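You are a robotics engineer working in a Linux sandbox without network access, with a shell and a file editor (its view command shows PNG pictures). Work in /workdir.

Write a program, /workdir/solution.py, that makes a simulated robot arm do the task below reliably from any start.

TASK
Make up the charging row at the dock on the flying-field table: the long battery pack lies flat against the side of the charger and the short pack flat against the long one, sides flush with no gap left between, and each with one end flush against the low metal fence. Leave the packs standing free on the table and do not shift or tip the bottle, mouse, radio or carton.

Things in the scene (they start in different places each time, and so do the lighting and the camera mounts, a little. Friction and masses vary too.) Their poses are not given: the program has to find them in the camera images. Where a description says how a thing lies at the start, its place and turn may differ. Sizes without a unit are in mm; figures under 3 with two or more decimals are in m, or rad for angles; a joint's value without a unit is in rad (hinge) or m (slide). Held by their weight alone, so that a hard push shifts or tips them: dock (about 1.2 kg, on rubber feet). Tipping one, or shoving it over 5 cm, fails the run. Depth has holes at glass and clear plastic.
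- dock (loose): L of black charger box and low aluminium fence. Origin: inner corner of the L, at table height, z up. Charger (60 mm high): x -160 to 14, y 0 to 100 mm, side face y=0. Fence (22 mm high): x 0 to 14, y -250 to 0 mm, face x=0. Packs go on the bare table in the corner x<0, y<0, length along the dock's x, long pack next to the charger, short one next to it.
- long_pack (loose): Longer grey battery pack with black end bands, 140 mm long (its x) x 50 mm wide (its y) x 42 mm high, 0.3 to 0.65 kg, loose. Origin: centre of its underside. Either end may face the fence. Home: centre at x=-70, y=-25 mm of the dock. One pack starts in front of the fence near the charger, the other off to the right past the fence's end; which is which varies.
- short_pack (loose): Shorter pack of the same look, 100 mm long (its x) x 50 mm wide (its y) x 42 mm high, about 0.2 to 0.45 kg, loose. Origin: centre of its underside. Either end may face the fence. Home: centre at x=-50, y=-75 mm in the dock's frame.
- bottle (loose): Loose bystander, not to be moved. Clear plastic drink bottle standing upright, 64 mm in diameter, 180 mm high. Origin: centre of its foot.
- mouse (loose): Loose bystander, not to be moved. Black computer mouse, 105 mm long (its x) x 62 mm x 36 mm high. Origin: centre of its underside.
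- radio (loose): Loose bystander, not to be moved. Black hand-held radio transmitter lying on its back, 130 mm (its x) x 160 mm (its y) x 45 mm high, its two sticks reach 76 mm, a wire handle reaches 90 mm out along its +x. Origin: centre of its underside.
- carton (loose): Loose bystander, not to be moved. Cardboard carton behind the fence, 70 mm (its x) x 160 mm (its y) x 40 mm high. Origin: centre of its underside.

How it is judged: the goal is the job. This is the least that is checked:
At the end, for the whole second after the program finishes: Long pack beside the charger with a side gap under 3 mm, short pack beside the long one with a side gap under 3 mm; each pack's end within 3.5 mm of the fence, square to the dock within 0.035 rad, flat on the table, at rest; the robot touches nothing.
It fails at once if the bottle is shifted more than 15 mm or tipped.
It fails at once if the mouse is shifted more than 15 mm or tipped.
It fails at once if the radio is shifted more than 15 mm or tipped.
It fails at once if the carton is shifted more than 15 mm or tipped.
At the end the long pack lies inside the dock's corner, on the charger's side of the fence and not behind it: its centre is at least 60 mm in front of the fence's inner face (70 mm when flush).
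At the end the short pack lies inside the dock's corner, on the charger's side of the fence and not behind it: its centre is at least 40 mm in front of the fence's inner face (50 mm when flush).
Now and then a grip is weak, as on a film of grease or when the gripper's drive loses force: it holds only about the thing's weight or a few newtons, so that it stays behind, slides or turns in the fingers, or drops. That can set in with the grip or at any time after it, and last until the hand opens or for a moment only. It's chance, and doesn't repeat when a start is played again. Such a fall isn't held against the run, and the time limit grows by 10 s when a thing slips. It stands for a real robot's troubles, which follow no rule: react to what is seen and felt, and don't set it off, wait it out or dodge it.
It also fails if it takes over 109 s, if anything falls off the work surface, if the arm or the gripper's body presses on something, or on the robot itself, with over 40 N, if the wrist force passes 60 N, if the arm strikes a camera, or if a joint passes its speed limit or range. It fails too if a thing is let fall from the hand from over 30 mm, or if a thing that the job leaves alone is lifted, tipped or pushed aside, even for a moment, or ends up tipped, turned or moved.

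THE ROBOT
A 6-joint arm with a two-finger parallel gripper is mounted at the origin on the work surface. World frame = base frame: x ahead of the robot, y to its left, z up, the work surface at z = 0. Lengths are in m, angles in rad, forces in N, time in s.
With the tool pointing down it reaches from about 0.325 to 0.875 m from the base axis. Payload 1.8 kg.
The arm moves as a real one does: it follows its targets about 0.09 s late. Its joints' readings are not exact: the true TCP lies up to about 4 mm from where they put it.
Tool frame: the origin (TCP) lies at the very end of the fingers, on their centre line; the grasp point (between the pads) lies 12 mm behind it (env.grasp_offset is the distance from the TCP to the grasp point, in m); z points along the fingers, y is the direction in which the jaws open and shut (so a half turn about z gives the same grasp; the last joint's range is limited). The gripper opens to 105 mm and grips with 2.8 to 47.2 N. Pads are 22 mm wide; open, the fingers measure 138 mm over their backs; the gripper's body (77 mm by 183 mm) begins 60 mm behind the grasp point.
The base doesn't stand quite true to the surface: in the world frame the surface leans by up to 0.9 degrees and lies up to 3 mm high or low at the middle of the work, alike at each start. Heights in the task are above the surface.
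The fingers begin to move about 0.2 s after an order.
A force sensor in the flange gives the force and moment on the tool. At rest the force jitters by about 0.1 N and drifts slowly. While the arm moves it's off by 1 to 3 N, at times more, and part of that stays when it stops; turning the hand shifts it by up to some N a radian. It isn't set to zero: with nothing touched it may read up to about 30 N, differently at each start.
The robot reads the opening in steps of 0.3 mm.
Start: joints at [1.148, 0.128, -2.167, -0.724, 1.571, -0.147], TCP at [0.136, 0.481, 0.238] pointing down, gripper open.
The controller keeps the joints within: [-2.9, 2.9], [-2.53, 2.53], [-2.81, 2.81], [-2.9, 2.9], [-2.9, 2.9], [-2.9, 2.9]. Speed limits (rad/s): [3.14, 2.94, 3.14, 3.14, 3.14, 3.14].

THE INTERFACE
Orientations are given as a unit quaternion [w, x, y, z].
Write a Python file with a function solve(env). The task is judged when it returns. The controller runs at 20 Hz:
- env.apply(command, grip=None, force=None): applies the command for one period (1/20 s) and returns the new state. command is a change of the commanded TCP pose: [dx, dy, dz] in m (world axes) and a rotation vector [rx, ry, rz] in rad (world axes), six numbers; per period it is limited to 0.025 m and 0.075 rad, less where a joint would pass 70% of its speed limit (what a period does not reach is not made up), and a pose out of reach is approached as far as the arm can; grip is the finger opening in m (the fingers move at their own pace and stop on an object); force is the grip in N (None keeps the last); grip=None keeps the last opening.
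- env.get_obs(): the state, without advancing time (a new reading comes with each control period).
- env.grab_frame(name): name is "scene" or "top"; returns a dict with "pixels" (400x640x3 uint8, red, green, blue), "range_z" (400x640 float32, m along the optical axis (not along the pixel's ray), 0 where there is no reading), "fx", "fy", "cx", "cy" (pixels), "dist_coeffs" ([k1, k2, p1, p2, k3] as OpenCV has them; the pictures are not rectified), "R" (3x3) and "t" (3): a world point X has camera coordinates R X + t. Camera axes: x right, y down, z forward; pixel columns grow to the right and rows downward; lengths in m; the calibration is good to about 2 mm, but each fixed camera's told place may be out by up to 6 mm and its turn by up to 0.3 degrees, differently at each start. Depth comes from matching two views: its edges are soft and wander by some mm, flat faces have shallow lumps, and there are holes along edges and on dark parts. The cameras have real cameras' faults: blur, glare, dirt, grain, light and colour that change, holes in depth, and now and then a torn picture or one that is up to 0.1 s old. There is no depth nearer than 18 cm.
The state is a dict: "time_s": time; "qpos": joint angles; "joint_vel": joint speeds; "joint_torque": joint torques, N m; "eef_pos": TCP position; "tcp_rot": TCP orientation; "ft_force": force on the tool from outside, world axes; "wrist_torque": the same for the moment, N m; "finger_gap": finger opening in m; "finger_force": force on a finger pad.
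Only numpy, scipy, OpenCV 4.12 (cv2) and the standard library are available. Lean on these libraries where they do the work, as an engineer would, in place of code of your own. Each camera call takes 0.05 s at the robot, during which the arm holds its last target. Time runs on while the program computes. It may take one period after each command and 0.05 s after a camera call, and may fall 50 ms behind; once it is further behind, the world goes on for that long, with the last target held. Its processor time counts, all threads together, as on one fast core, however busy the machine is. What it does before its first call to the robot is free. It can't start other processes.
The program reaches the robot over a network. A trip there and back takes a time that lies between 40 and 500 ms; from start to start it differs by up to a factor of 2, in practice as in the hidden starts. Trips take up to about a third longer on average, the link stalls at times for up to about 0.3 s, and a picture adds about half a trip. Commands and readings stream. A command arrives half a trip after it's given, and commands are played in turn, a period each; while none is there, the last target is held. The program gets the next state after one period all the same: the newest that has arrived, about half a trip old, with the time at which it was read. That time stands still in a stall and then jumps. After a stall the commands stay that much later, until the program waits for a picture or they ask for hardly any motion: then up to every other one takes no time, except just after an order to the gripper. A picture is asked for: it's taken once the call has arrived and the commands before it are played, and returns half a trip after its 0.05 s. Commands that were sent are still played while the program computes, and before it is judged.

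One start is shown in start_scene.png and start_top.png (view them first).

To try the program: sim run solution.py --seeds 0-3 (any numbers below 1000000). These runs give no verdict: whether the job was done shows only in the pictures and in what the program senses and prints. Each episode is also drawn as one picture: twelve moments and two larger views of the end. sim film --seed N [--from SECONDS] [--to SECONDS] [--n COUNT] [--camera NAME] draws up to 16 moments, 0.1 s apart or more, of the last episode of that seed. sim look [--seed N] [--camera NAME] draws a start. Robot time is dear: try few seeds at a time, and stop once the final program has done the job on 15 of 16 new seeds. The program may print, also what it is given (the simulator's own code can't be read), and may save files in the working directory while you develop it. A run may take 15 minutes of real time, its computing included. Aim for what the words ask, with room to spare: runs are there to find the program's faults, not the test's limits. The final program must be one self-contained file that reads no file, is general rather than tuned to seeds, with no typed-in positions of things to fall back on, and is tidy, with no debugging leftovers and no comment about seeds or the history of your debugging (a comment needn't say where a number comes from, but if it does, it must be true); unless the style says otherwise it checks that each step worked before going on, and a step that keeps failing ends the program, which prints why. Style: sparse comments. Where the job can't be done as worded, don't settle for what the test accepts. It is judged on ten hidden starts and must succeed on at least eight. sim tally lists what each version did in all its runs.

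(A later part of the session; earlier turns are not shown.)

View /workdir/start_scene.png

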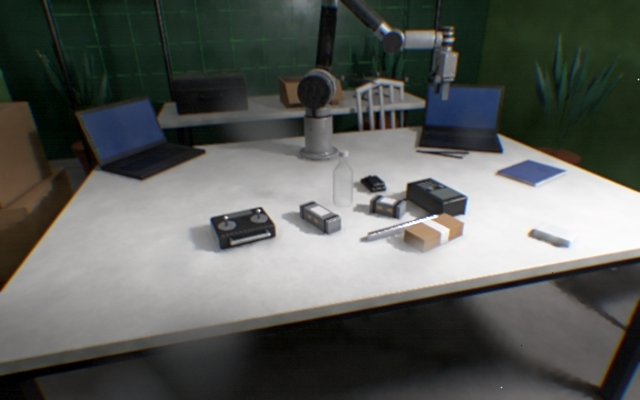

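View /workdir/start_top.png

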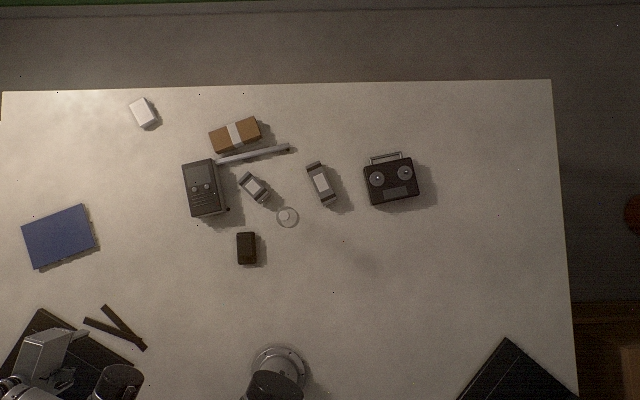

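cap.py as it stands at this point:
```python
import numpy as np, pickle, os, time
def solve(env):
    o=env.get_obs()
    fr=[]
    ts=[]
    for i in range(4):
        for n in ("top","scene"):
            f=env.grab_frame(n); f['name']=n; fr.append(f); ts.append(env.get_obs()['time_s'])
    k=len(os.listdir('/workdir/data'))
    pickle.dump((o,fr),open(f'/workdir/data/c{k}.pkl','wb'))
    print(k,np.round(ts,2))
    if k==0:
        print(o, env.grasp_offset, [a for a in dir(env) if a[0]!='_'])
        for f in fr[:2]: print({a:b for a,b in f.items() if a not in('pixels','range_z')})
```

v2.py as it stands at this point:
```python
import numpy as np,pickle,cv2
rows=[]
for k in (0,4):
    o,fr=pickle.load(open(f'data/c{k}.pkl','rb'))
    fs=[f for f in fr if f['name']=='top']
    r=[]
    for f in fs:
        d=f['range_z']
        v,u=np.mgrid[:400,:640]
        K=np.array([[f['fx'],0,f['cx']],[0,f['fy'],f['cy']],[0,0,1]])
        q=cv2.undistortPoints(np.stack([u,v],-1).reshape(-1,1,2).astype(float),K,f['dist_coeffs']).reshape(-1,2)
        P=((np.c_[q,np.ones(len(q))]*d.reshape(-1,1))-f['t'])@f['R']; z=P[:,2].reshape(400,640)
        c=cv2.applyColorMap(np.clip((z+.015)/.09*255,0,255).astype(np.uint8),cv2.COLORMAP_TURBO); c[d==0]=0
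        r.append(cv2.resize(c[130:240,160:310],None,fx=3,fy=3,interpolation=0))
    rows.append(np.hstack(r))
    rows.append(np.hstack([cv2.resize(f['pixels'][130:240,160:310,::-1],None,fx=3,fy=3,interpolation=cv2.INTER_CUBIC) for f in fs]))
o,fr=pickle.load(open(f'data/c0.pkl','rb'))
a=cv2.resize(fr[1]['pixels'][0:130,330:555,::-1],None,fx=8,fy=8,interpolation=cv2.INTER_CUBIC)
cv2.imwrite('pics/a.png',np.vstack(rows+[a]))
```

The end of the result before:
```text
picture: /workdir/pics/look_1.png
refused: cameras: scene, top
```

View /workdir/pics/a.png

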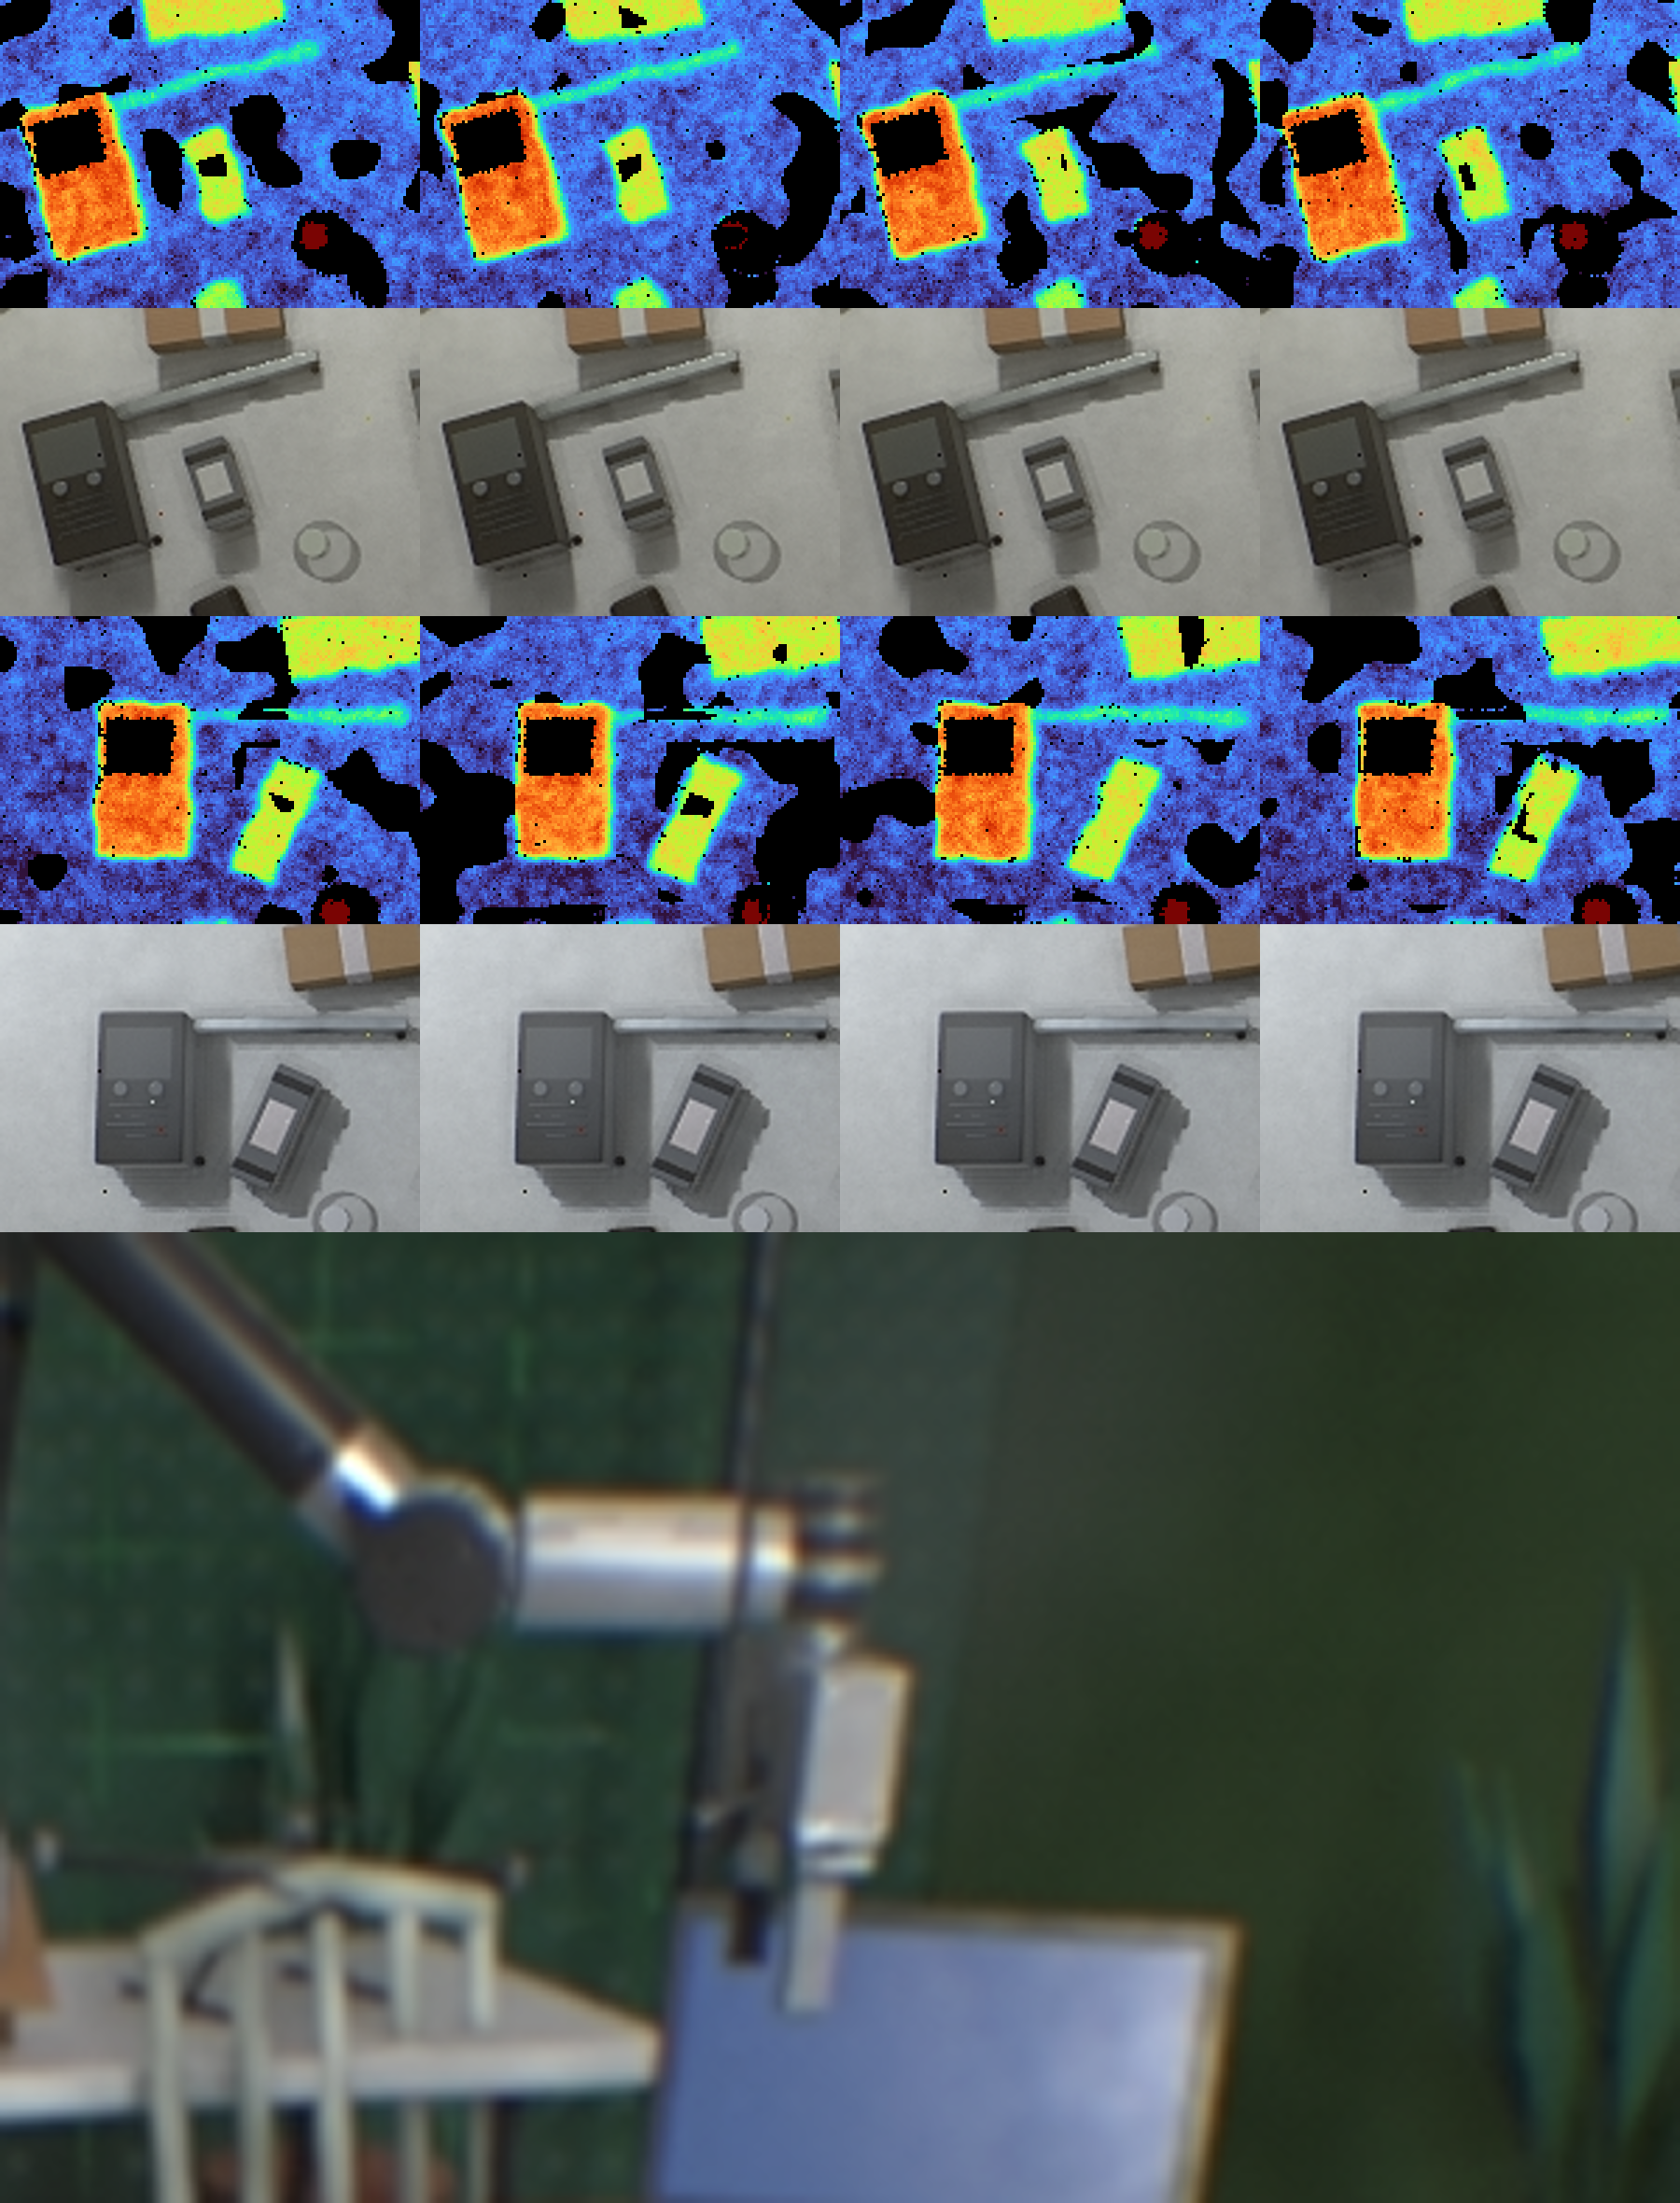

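```bash
cd /workdir; cat > p0.py <<'E'
import numpy as np,pickle,cv2,warnings
from scipy.optimize import least_squares
warnings.simplefilter('ignore')
class V:
    def __init__(s,fs):
        f=s.f=fs[0]
        s.K=np.array([[f['fx'],0,f['cx']],[0,f['fy'],f['cy']],[0,0,1]])
        v,u=np.mgrid[:400,:640]
        q=cv2.undistortPoints(np.stack([u,v],-1).reshape(-1,1,2).astype(float),s.K,f['dist_coeffs']).reshape(-1,2)
        s.ray=(np.c_[q,np.ones(len(q))]@f['R']).reshape(400,640,3); s.eye=-f['R'].T@f['t']
        d=np.nanmedian([np.where(g['range_z']>0,g['range_z'],np.nan) for g in fs],0)
        P=s.eye+s.ray*d[...,None]
        m=(P[...,0]>.3)&(P[...,0]<.85)&(abs(P[...,1])<.45)&(abs(P[...,2])<.03); Q=P[m]; A=np.c_[Q[:,:2],np.ones(len(Q))]; k=np.ones(len(Q),bool)
        for tol in(.012,.006,.004,.004):
            s.pl=np.linalg.lstsq(A[k],Q[k,2],rcond=None)[0]; k=abs(A@s.pl-Q[:,2])<tol
        s.h=(P[...,2]-P[...,:2]@s.pl[:2]-s.pl[2]).astype(np.float32); s.P=P
        s.rgb=np.median([g['pixels'] for g in fs],0).astype(np.float32)
    def px(s,xy,z):
        X=np.concatenate([xy,(xy@s.pl[:2]+s.pl[2]+z)[...,None]],-1)
        return cv2.projectPoints(X.reshape(-1,3),cv2.Rodrigues(s.f['R'])[0],s.f['t'],s.K,s.f['dist_coeffs'])[0].reshape(xy.shape).astype(np.float32)
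    def at(s,z,m):
        r=s.ray[m]; n=np.r_[-s.pl[:2],1]; t=(s.pl[2]+z-s.eye@n)/(r@n); return s.eye[:2]+r[:,:2]*t[:,None]
def rot(a): return np.array([[np.cos(a),-np.sin(a)],[np.sin(a),np.cos(a)]])
def fit(v,p,boxes,rad):
    m=np.isfinite(v.h); G=v.at(.02,m); loc=(G-p[:2])@rot(p[2]); near=np.zeros(len(G),bool)
    for c,hf,H in boxes: near|=(abs(loc-c)-hf).max(1)<rad
    m[m]=near; h=v.h[m]
    L=[(c,hf,H,[v.at(H*k,m) for k in(7/8,5/8,3/8,1/8)],v.at(H,m)) for c,hf,H in boxes]
    def res(p):
        out=0
        for c,hf,H,Gs,Gt in L:
            sd=(abs((Gt-p[:2])@rot(p[2])-c)-hf).max(1); t=0
            for G in Gs:
                sd=np.minimum(sd,(abs((G-p[:2])@rot(p[2])-c)-hf).max(1)); t=t+H/4/(1+np.exp(np.clip(sd/.002,-30,30)))
            out=np.maximum(out,t)
        return out-h
    r=least_squares(res,p,loss='soft_l1',f_scale=.004,x_scale=[.001,.001,.01]); return r.x
DOCK=[(np.array([-.073,.05]),np.array([.087,.05]),.06),(np.array([.007,-.125]),np.array([.007,.125]),.022)]
def patch(v,p,x0,x1,y0,y1,z,im):
    X,Y=np.meshgrid(np.arange(x0,x1+.1)*1e-3,np.arange(y0,y1+.1)*1e-3); xy=np.stack([X,Y],-1)@rot(p[2]).T+p[:2]
    return cv2.remap(im,v.px(xy,z),None,cv2.INTER_CUBIC)
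if __name__=='__main__':
  R={'l':[],'s':[],'d':[],'f':[]}
  for k in range(8):
    o,fr=pickle.load(open(f'data/c{k}.pkl','rb')); v=V([f for f in fr if f['name']=='top'])
    n,lab=cv2.connectedComponents(cv2.morphologyEx((v.h>.028).astype(np.uint8),cv2.MORPH_CLOSE,np.ones((3,3))))
    obj={}
    for i in range(1,n):
        m=(lab==i)&np.isfinite(v.h)
        if m.sum()<30: continue
        (cx,cy),(a,b),t=cv2.minAreaRect((v.P[m][:,:2]*1000).astype(np.float32)); t=np.radians(t)
        if a<b:a,b,t=b,a,t+np.pi/2
        t=(t+np.pi/2)%np.pi-np.pi/2; H=np.median(v.h[m]); p=np.array([cx/1e3,cy/1e3,t])
        if cx<250 or cx>850 or abs(cy)>400: continue
        if b<63 and .038<H<.05 and a>85:
            L=.14 if a>125 else .1; q=fit(v,p,[(np.zeros(2),np.array([L/2,.025]),.042)],.02); obj['l' if L>.12 else 's']=q
        elif .055<H<.065 and a>150:
            p[:2]-=rot(t)@DOCK[0][0]; obj['d']=fit(v,fit(v,p,DOCK,.03),DOCK,.02)
        elif H>.15: obj['b']=p
    d=obj['d']
    print(k,'plane',np.round([*v.pl[:2],v.pl@[.6,0,1]],4),'dock',np.round(d,3),{n:(np.round((p[:2]-d[:2])@rot(d[2])*1e3),round(p[2]-d[2],2)) for n,p in obj.items() if n!='d'})
    for n in 'ls': R[n].append(patch(v,obj[n],-85,85,-40,40,.042,v.rgb))
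    R['d'].append(patch(v,d,-180,33,-30,115,.06,v.rgb))
    R['f'].append(patch(v,d,-25,38,-270,20,.022,v.rgb).transpose(1,0,2))
  ims=[]
  for n in R:
    a=np.vstack(R[n]+[np.mean(R[n],0)]); ims.append(np.pad(a,((0,146*9-len(a)),(0,0),(0,0))))
  cv2.imwrite('pics/a.png',cv2.resize(np.hstack(ims)[...,::-1]*1.4,None,fx=1.6,fy=1.6))
  np.set_printoptions(linewidth=200)
  for n in 'ls':
    m=np.mean(R[n],(0,3)); print(n,np.round(m[32:49].mean(0))[::2].astype(int)); print(np.round(m[:,75:96].mean(1))[::2].astype(int))
E
python3 p0.py
```

View /workdir/pics/a.png

```text
0 plane [ 0.012  -0.0027 -0.0041] dock [0.661 0.269 0.264] {'l': (array([-120., -368.]), np.float64(-0.07)), 's': (array([-113.,  -96.]), np.float64(0.06)), 'b': (array([-222., -190.]), np.float64(0.82))}
1 plane [ 0.0163 -0.0077 -0.0007] dock [ 0.672  0.201 -0.085] {'s': (array([-108.,  -89.]), np.float64(-0.53)), 'l': (array([-137., -335.]), np.float64(-0.42)), 'b': (array([-235., -200.]), np.float64(0.95))}
2 plane [ 0.0126 -0.0066  0.0004] dock [ 0.559  0.166 -0.114] {'s': (array([-103.,  -82.]), np.float64(-0.78)), 'l': (array([-119., -316.]), np.float64(0.22)), 'b': (array([-252., -187.]), np.float64(-0.1))}
3 plane [ 0.0122 -0.012   0.0029] dock [0.653 0.208 0.114] {'l': (array([-110., -363.]), np.float64(-0.31)), 's': (array([-115.,  -96.]), np.float64(0.05)), 'b': (array([-237., -187.]), np.float64(-1.65))}
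4 plane [ 0.0134 -0.008  -0.005 ] dock [ 0.652  0.162 -0.006] {'l': (array([-118.,  -97.]), np.float64(-0.43)), 's': (array([-153., -315.]), np.float64(-0.43)), 'b': (array([-229., -180.]), np.float64(1.52))}
5 plane [ 0.0137 -0.0123 -0.0064] dock [0.614 0.215 0.041] {'l': (array([-100.,  -91.]), np.float64(-0.17)), 's': (array([-113., -363.]), np.float64(0.55)), 'b': (array([-230., -180.]), np.float64(-1.32))}
6 plane [ 0.016  -0.0092 -0.0024] dock [ 0.567  0.155 -0.019] {'l': (array([-105., -343.]), np.float64(0.29)), 's': (array([-113.,  -83.]), np.float64(-0.35)), 'b': (array([-242., -195.]), np.float64(-0.73))}
7 plane [ 0.0115 -0.0079 -0.0058] dock [ 0.649  0.071 -0.093] {'s': (array([-109.,  -98.]), np.float64(-0.04)), 'l': (array([ -99., -338.]), np.float64(-0.29)), 'b': (array([-232., -178.]), np.float64(-1.13))}
l [106 105 104 102  98  97  93  79  66  67  71  72  61  44  36  34  33  34  47  64  70  71  70  70  70  69  66  67  85 113 129 130 128 127 127 127 127 127 127 127 127 127 127 128 128 128 128 128 128
 128 128 129 129 130 134 132 111  83  68  69  71  72  73  73  75  75  66  49  40  38  38  40  49  65  75  74  74  85 102 111 113 116 117 119 119 120]
[ 75  73  70  68  67  68  68  62  59  64  65  71  99 128 133 128 127 127 127 128 128 128 128 128 128 129 131 139 131  92  63  64  81 102 111 111 112 114 116 117 118]
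s [122 122 121 120 120 119 117 115 113 110 108 105 100  95  93  92  90  80  73  74  78  79  67  47  38  39  39  38  51  71  74  71  90 123 136 135 132 132 132 132 131 131 131 132 132 132 132 132 132
 132 136 136 116  83  71  76  66  44  36  37  36  35  49  71  79  75  71  79  97 104 104 108 112 115 118 120 122 125 127 126 123 121 120 120 120 121]
[ 74  73  70  67  64  64  67  65  63  68  70  76 103 131 138 134 132 132 132 132 132 132 131 131 131 131 133 138 132 100  72  69  78  83  82  82  84  86  87  88  88]
[ WARN:0@3.159] global loadsave.cpp:1063 imwrite_ Unsupported depth image for selected encoder is fallbacked to CV_8U.
```

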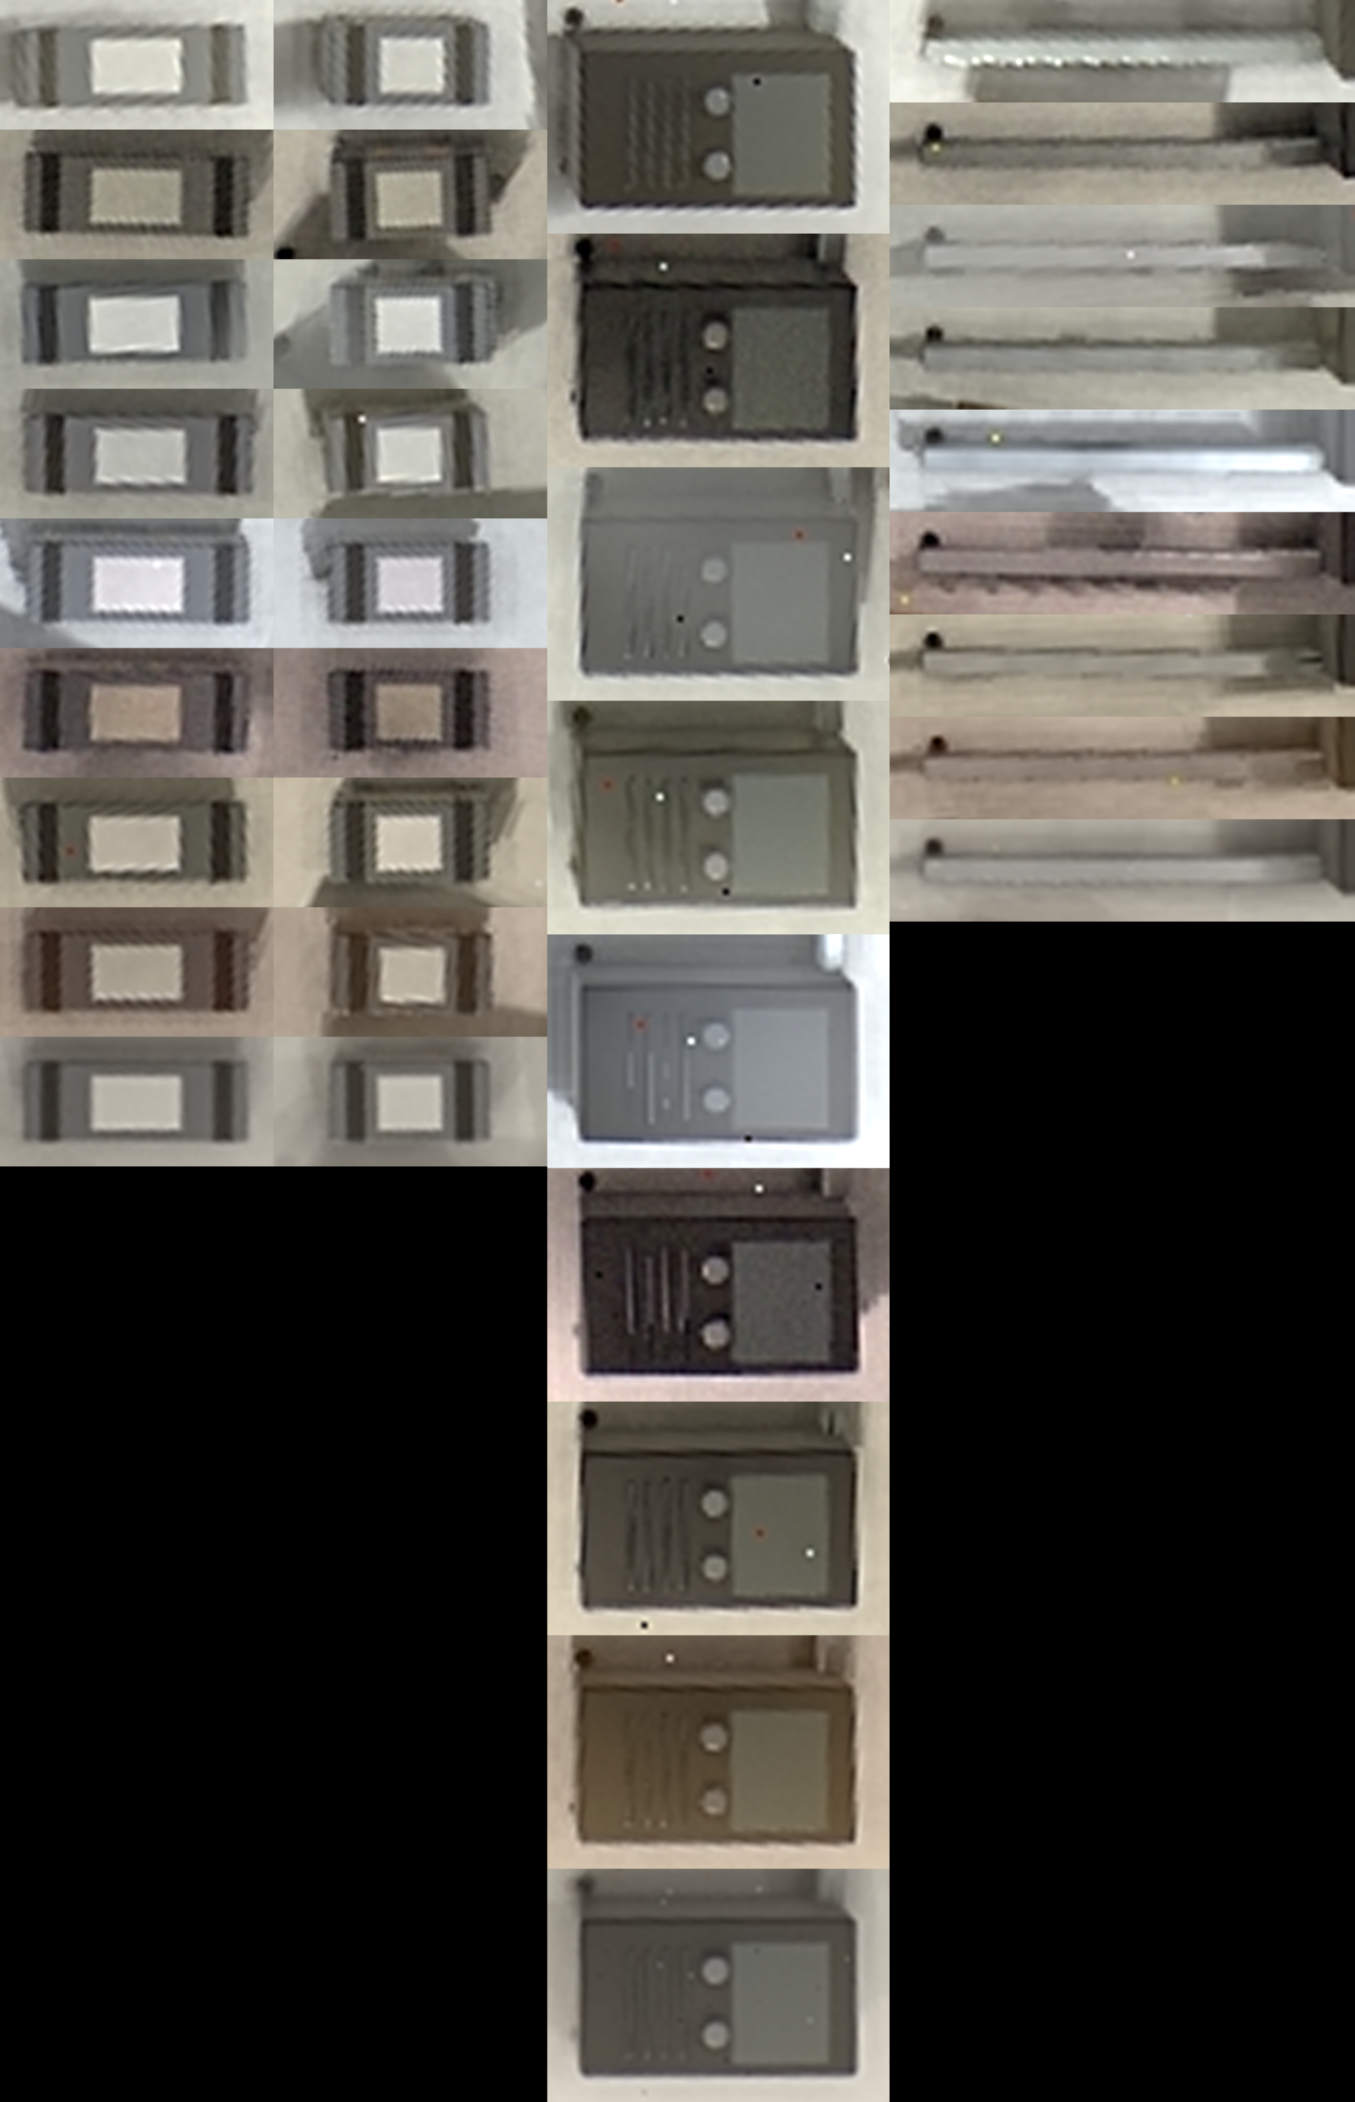

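```bash
cd /workdir; cat > vis.py <<'E'
import warnings

import cv2
import numpy as np
from scipy.optimize import least_squares
from scipy.spatial.transform import Rotation
from scipy.special import expit

# Poses are (x, y, yaw) in the table frame; boxes are (centre, half size, height).
LENGTH = {"long": 0.140, "short": 0.100}
WIDTH, HEIGHT = 0.050, 0.042
HOME = {"long": np.array([-0.070, -0.025]), "short": np.array([-0.050, -0.075])}
CHARGER = ((-0.073, 0.050), (0.087, 0.050), 0.060)
FENCE = ((0.007, -0.125), (0.007, 0.125), 0.022)
BOTTLE_RADIUS, BOTTLE_HEIGHT = 0.032, 0.180


class Failure(Exception):
    pass


def rot(a):
    c, s = np.cos(a), np.sin(a)
    return np.array([[c, -s], [s, c]])


def to_local(pose, xy):
    return (xy - pose[:2]) @ rot(pose[2])


def from_local(pose, xy):
    return pose[:2] + np.asarray(xy) @ rot(pose[2]).T


def half_turn(a):
    return (a + np.pi / 2) % np.pi - np.pi / 2


def box_distance(xy, half):
    d = np.abs(xy) - half
    return np.hypot(*np.maximum(d, 0).T) + np.minimum(np.maximum(d[..., 0], d[..., 1]), 0)


def pack_pattern(xy, length, soft):
    """Brightness on a pack's top: a light label between two black bands."""
    x, y = np.abs(xy[..., 0]), np.abs(xy[..., 1])
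    label = expit((0.2 * length - x) / soft) * expit((0.0175 - y) / soft)
    bands = expit((0.006 - np.abs(x - length / 2 + 0.016)) / soft)
    return label, bands


class Camera:
    """The overhead camera, and the table frame fitted to its first depth pictures."""

    def __init__(self, env):
        self.env = env
        frame = self.grab(5)
        self.K = np.array([[frame["fx"], 0, frame["cx"]], [0, frame["fy"], frame["cy"]], [0, 0, 1]])
        self.dist = np.asarray(frame["dist_coeffs"])
        v, u = np.indices(self.depth.shape, dtype=np.float32)
        flat = cv2.undistortPoints(np.dstack([u, v]).reshape(-1, 1, 2), self.K, self.dist)
        rays = np.dstack([flat.reshape(*u.shape, 2), np.ones_like(u)]) @ frame["R"]
        eye = -frame["R"].T @ frame["t"]
        self.fit_table((eye + rays * self.depth[..., None])[::3, ::3].reshape(-1, 3))
        self.rays, self.eye = rays @ self.axes, (eye - self.origin) @ self.axes
        self.rvec = cv2.Rodrigues(frame["R"] @ self.axes)[0]
        self.tvec = frame["R"] @ self.origin + frame["t"]
        self.unproject()

    def grab(self, count):
        frames = [self.env.grab_frame("top") for _ in range(count)]
        depth = np.sort([np.where(f["range_z"] > 0, f["range_z"], np.nan) for f in frames], axis=0)
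        valid = np.isfinite(depth).sum(0)[None]
        self.depth = (np.take_along_axis(depth, (valid - 1) // 2, 0) + np.take_along_axis(depth, valid // 2, 0))[0] / 2
        gray = [cv2.cvtColor(f["pixels"], cv2.COLOR_RGB2GRAY) for f in frames]
        self.gray = np.median(gray, axis=0).astype(np.float32)
        return frames[0]

    def fit_table(self, points):
        reach = np.hypot(points[:, 0], points[:, 1])
        points = points[(points[:, 0] > 0.25) & (reach < 0.9) & (np.abs(points[:, 2]) < 0.03)]
        if len(points) < 300:
            raise Failure("the table is not seen in the depth picture")
        basis = np.c_[points[:, :2], np.ones(len(points))]
        keep = np.ones(len(points), bool)
        for tolerance in (0.012, 0.006, 0.004, 0.004):
            plane = np.linalg.lstsq(basis[keep], points[keep, 2], rcond=None)[0]
            keep = np.abs(basis @ plane - points[:, 2]) < tolerance
        self.axes = Rotation.from_rotvec([plane[1], -plane[0], 0]).as_matrix()
        self.origin = np.array([0, 0, plane[2]])

    def unproject(self):
        self.points = self.eye + self.rays * self.depth[..., None]
        self.height = self.points[..., 2].astype(np.float32)
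        reach = np.hypot(self.points[..., 0], self.points[..., 1])
        self.in_reach = (self.points[..., 0] > 0.2) & (reach < 0.95)

    def update(self, count):
        self.grab(count)
        self.unproject()

    def pixels(self, xy, z):
        points = np.c_[xy.reshape(-1, 2), np.full(xy.size // 2, z)]
        return cv2.projectPoints(points, self.rvec, self.tvec, self.K, self.dist)[0].reshape(xy.shape).astype(np.float32)

    def on_plane(self, rays, z):
        return self.eye[:2] + rays[..., :2] * ((z - self.eye[2]) / rays[..., 2:])

    def blobs(self, low, high, least):
        mask = ((self.height > low) & (self.height < high) & self.in_reach).astype(np.uint8)
        solid = cv2.morphologyEx(mask, cv2.MORPH_CLOSE, np.ones((3, 3), np.uint8))
        count, labels, stats, _ = cv2.connectedComponentsWithStats(solid)
        labels, points = labels[mask > 0], self.points[mask > 0]
        return [points[labels == i] for i in range(1, count) if stats[i, cv2.CC_STAT_AREA] >= least]

    def fit_boxes(self, pose, boxes, margin, known=()):
        """Match boxes to the height picture, ignoring the surroundings of known packs."""
        rays, height = self.rays[self.in_reach], self.height[self.in_reach]
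        ground = self.on_plane(rays, HEIGHT / 2)
        local = to_local(pose, ground)
        near = np.any([box_distance(local - c, half) < margin for c, half, _ in boxes], axis=0)
        for name, other in known:
            near &= box_distance(to_local(other, ground), (LENGTH[name] / 2, WIDTH / 2)) > 0.014
        rays, height = rays[near], height[near]
        if len(height) < 200:
            return pose, np.inf
        slices = [[self.on_plane(rays, top * k) for k in (1, 7 / 8, 5 / 8, 3 / 8, 1 / 8)] for _, _, top in boxes]

        def residual(p):
            model = 0
            for (centre, half, top), levels in zip(boxes, slices):
                outside = np.minimum.accumulate([box_distance(to_local(p, xy) - centre, half) for xy in levels])
                model = np.maximum(model, top * expit(-outside[1:] / 0.002).mean(0))
            return model - height

        fit = least_squares(residual, pose, loss="soft_l1", f_scale=0.004, x_scale=[1, 1, 10], max_nfev=15, ftol=1e-4)
        return fit.x, np.mean(np.abs(fit.fun) > 0.010)

    def find_dock(self):
        fits = []
        for points in self.blobs(0.051, 0.072, 300):
            centre, size, angle = cv2.minAreaRect(points[:, :2].astype(np.float32))
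            if abs(max(size) - 0.174) > 0.04 or abs(min(size) - 0.100) > 0.03:
                continue
            yaw = np.radians(angle) + (size[0] < size[1]) * np.pi / 2
            raised = self.points[(self.height > 0.010) & (self.height < 0.030) & self.in_reach][:, :2]
            for a in (half_turn(yaw), half_turn(yaw) + np.pi):
                pose = np.r_[centre - rot(a) @ CHARGER[0], a]
                fits.append((np.sum(box_distance(to_local(pose, raised) - FENCE[0], FENCE[1]) < 0.006), pose))
        support, pose = max(fits, key=lambda f: f[0], default=(0, None))
        return pose if support > 80 else None

    def refine_dock(self, pose, packs):
        for margin in (0.025, 0.016):
            pose, misfit = self.fit_boxes(pose, [CHARGER, FENCE], margin, packs.items())
        return pose if misfit < 0.2 else None

    def find_bottle(self):
        """The clear bottle gives depth only at its cap."""
        caps = []
        for points in self.blobs(BOTTLE_HEIGHT - 0.025, BOTTLE_HEIGHT + 0.015, 12):
            if np.ptp(points[:, :2], axis=0).max() < 0.05:
                caps.append(points)
        if not caps:
            return None
        cap = max(caps, key=len)
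        return np.mean(self.on_plane(cap - self.eye, BOTTLE_HEIGHT), axis=0)

    def find_pack(self, name, top=HEIGHT):
        """Search the surfaces at a pack's height for its pattern, then refine the best match."""
        length, cell = LENGTH[name], 0.004
        span = np.arange(-20, 21) * cell
        window = np.dstack(np.meshgrid(span, span))
        level = (np.abs(self.height - top) < 0.009).astype(np.float32)
        level[np.isnan(self.height)] = 0.7
        best, pose = 0.6, None
        for points in self.blobs(top - 0.008, top + 0.009, 120):
            low, high = points[:, :2].min(0) - 0.02, points[:, :2].max(0) + 0.02
            grid = np.dstack(np.meshgrid(*(np.arange(a, b, cell) for a, b in zip(low, high))))
            uv = self.pixels(grid, top)
            gray, flat = (cv2.remap(image, uv, None, cv2.INTER_LINEAR) for image in (self.gray, level))
            gray -= gray.mean()
            for yaw in np.arange(-12, 12) * np.pi / 24:
                local = window @ rot(yaw)
                inside = np.all(np.abs(local) < (length / 2 - 0.003, WIDTH / 2 - 0.002), axis=2)
                weight = inside / inside.sum()
                label, bands = pack_pattern(local, length, 0.0015)
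                pattern = label - 0.6 * bands
                pattern -= np.sum(pattern * weight)
                pattern /= np.sqrt(np.sum(pattern ** 2 * weight))
                variance = cv2.filter2D(gray ** 2, -1, weight) - cv2.filter2D(gray, -1, weight) ** 2
                score = cv2.filter2D(gray, -1, pattern * weight) / np.sqrt(variance + 20)
                score *= np.minimum(cv2.filter2D(flat, -1, weight) / 0.8, 1) ** 2
                peak = np.unravel_index(score.argmax(), score.shape)
                if score[peak] > best:
                    best, pose = score[peak], np.r_[grid[peak], yaw]
        self.score = best
        return None if pose is None else self.refine_pack(pose, length, top)

    def refine_pack(self, pose, length, top):
        u, v = np.rint(self.pixels(pose[:2], top)).astype(int)
        patch = np.s_[max(v - 35, 0):v + 35, max(u - 35, 0):u + 35]
        xy, gray = self.on_plane(self.rays[patch], top).reshape(-1, 2), self.gray[patch].ravel()
        for _ in range(2):
            inside = box_distance(to_local(pose, xy), (length / 2, WIDTH / 2)) < -0.003

            def residual(p):
                local = to_local(p, xy[inside])
                basis = np.c_[np.transpose(pack_pattern(local, length, 0.001)), local, np.ones(len(local))]
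                return basis @ np.linalg.lstsq(basis, gray[inside], rcond=None)[0] - gray[inside]

            fit = least_squares(residual, pose, loss="soft_l1", f_scale=8, x_scale=[1, 1, 20], max_nfev=20)
            pose = fit.x
        self.q = 1 - fit.fun.var() / gray[inside].var()
        return pose if self.q > 0.7 else None
E
cat > tv.py <<'E'
import pickle,time,glob,sys,numpy as np
from vis import *
class E:
    def __init__(s,fr): s.fr=[f for f in fr if f['name']=='top']; s.i=0
    def grab_frame(s,n): s.i+=1; return s.fr[s.i%len(s.fr)]
np.set_printoptions(precision=1,suppress=True)
for k in range(8):
    o,fr=pickle.load(open(f'data/c{k}.pkl','rb')); t=[time.process_time()]
    c=Camera(E(fr)); t.append(time.process_time()); P={};s=[]
    for n in LENGTH: P[n]=c.find_pack(n); s+=[c.score,c.q]
    t.append(time.process_time())
    d=c.refine_dock(c.find_dock(),P); b=c.find_bottle(); t.append(time.process_time())
    print(k,d*1e3,[(to_local(d,p[:2])*1e3,round(float(p[2]-d[2]),2)) for p in P.values()],to_local(d,b)*1e3,np.array(s)*100,np.diff(t)*1e3)
    print('    depth-vs-rgb',[(c.fit_boxes(P[n],[((0,0),(LENGTH[n]/2,.025),.042)],.018)[0]-P[n])*1e3 for n in P])
E
OMP_NUM_THREADS=1 python3 tv.py
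```

```text
0 [661.4 268.2 262.3] [(array([-119.6, -366.6]), -0.08), (array([-112.1,  -95.6]), 0.06)] [-231.2 -203.3] [94.6 95.  94.6 95.7] [ 71.3 490.3  59.5]
    depth-vs-rgb [array([ 0.5, -0.7,  9.6]), array([-0.5, -0.5, -5.7])]
1 [672.9 200.5 -84. ] [(array([-136.4, -333. ]), -0.4), (array([-106.4,  -86.7]), -0.56)] [-232.9 -201. ] [95.2 95.3 95.3 95.8] [ 69.5 485.3  61.9]
    depth-vs-rgb [array([ -1. ,  -1.2, -16.8]), array([-1.5, -2.5, 30.9])]
2 [ 559.9  165.7 -115.6] [(array([-120.2, -316.6]), 0.21), (array([-103.2,  -81.1]), -0.8)] [-248.1 -189.6] [94.7 94.4 93.9 95. ] [ 57.5 463.3  70.3]
    depth-vs-rgb [array([ 2.1, -0.1, 11.3]), array([-0.2, -0.7, 18.8])]
3 [653.  206.8 115. ] [(array([-107.3, -361.1]), -0.31), (array([-115.9,  -94.8]), 0.03)] [-235.7 -188.4] [93.9 95.8 95.9 95.9] [ 49.1 457.2  56.4]
    depth-vs-rgb [array([-3.1, -1.3, -3.5]), array([ 0.6, -0.7, 13. ])]
4 [652.3 161.5  -8.3] [(array([-117. ,  -97.2]), -0.41), (array([-152.3, -313.9]), -0.43)] [-226.9 -184. ] [96.  96.  95.  96.3] [ 49.9 464.   65.5]
    depth-vs-rgb [array([ -1. ,  -0.5, -18.3]), array([-0. , -1.5, -0.7])]
5 [614.4 214.5  40.3] [(array([-100.4,  -90.9]), -0.16), (array([-113.4, -364.1]), 0.55)] [-226.4 -187.9] [94.2 94.9 94.7 93.7] [ 50.4 466.6  66.7]
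    depth-vs-rgb [array([ 0.2,  0.1, -9.9]), array([ 0. ,  1. , -1.2])]
6 [567.8 154.7 -19.4] [(array([-106.1, -342.8]), 0.28), (array([-113.3,  -82.3]), -0.36)] [-239.6 -196.3] [94.7 95.3 97.3 96.6] [ 52.4 459.9  61.8]
    depth-vs-rgb [array([ 1.2, -0.3,  6.8]), array([ 0.4, -1. , 12.9])]
7 [649.1  70.8 -93.7] [(array([ -98.2, -337.5]), -0.29), (array([-107.3,  -96. ]), -0.03)] [-230.2 -179.2] [95.4 96.  95.1 96.4] [ 49.4 456.6  52.7]
    depth-vs-rgb [array([-0.5, -0.4,  3.4]), array([-1.9, -2.1, -4.4])]
```

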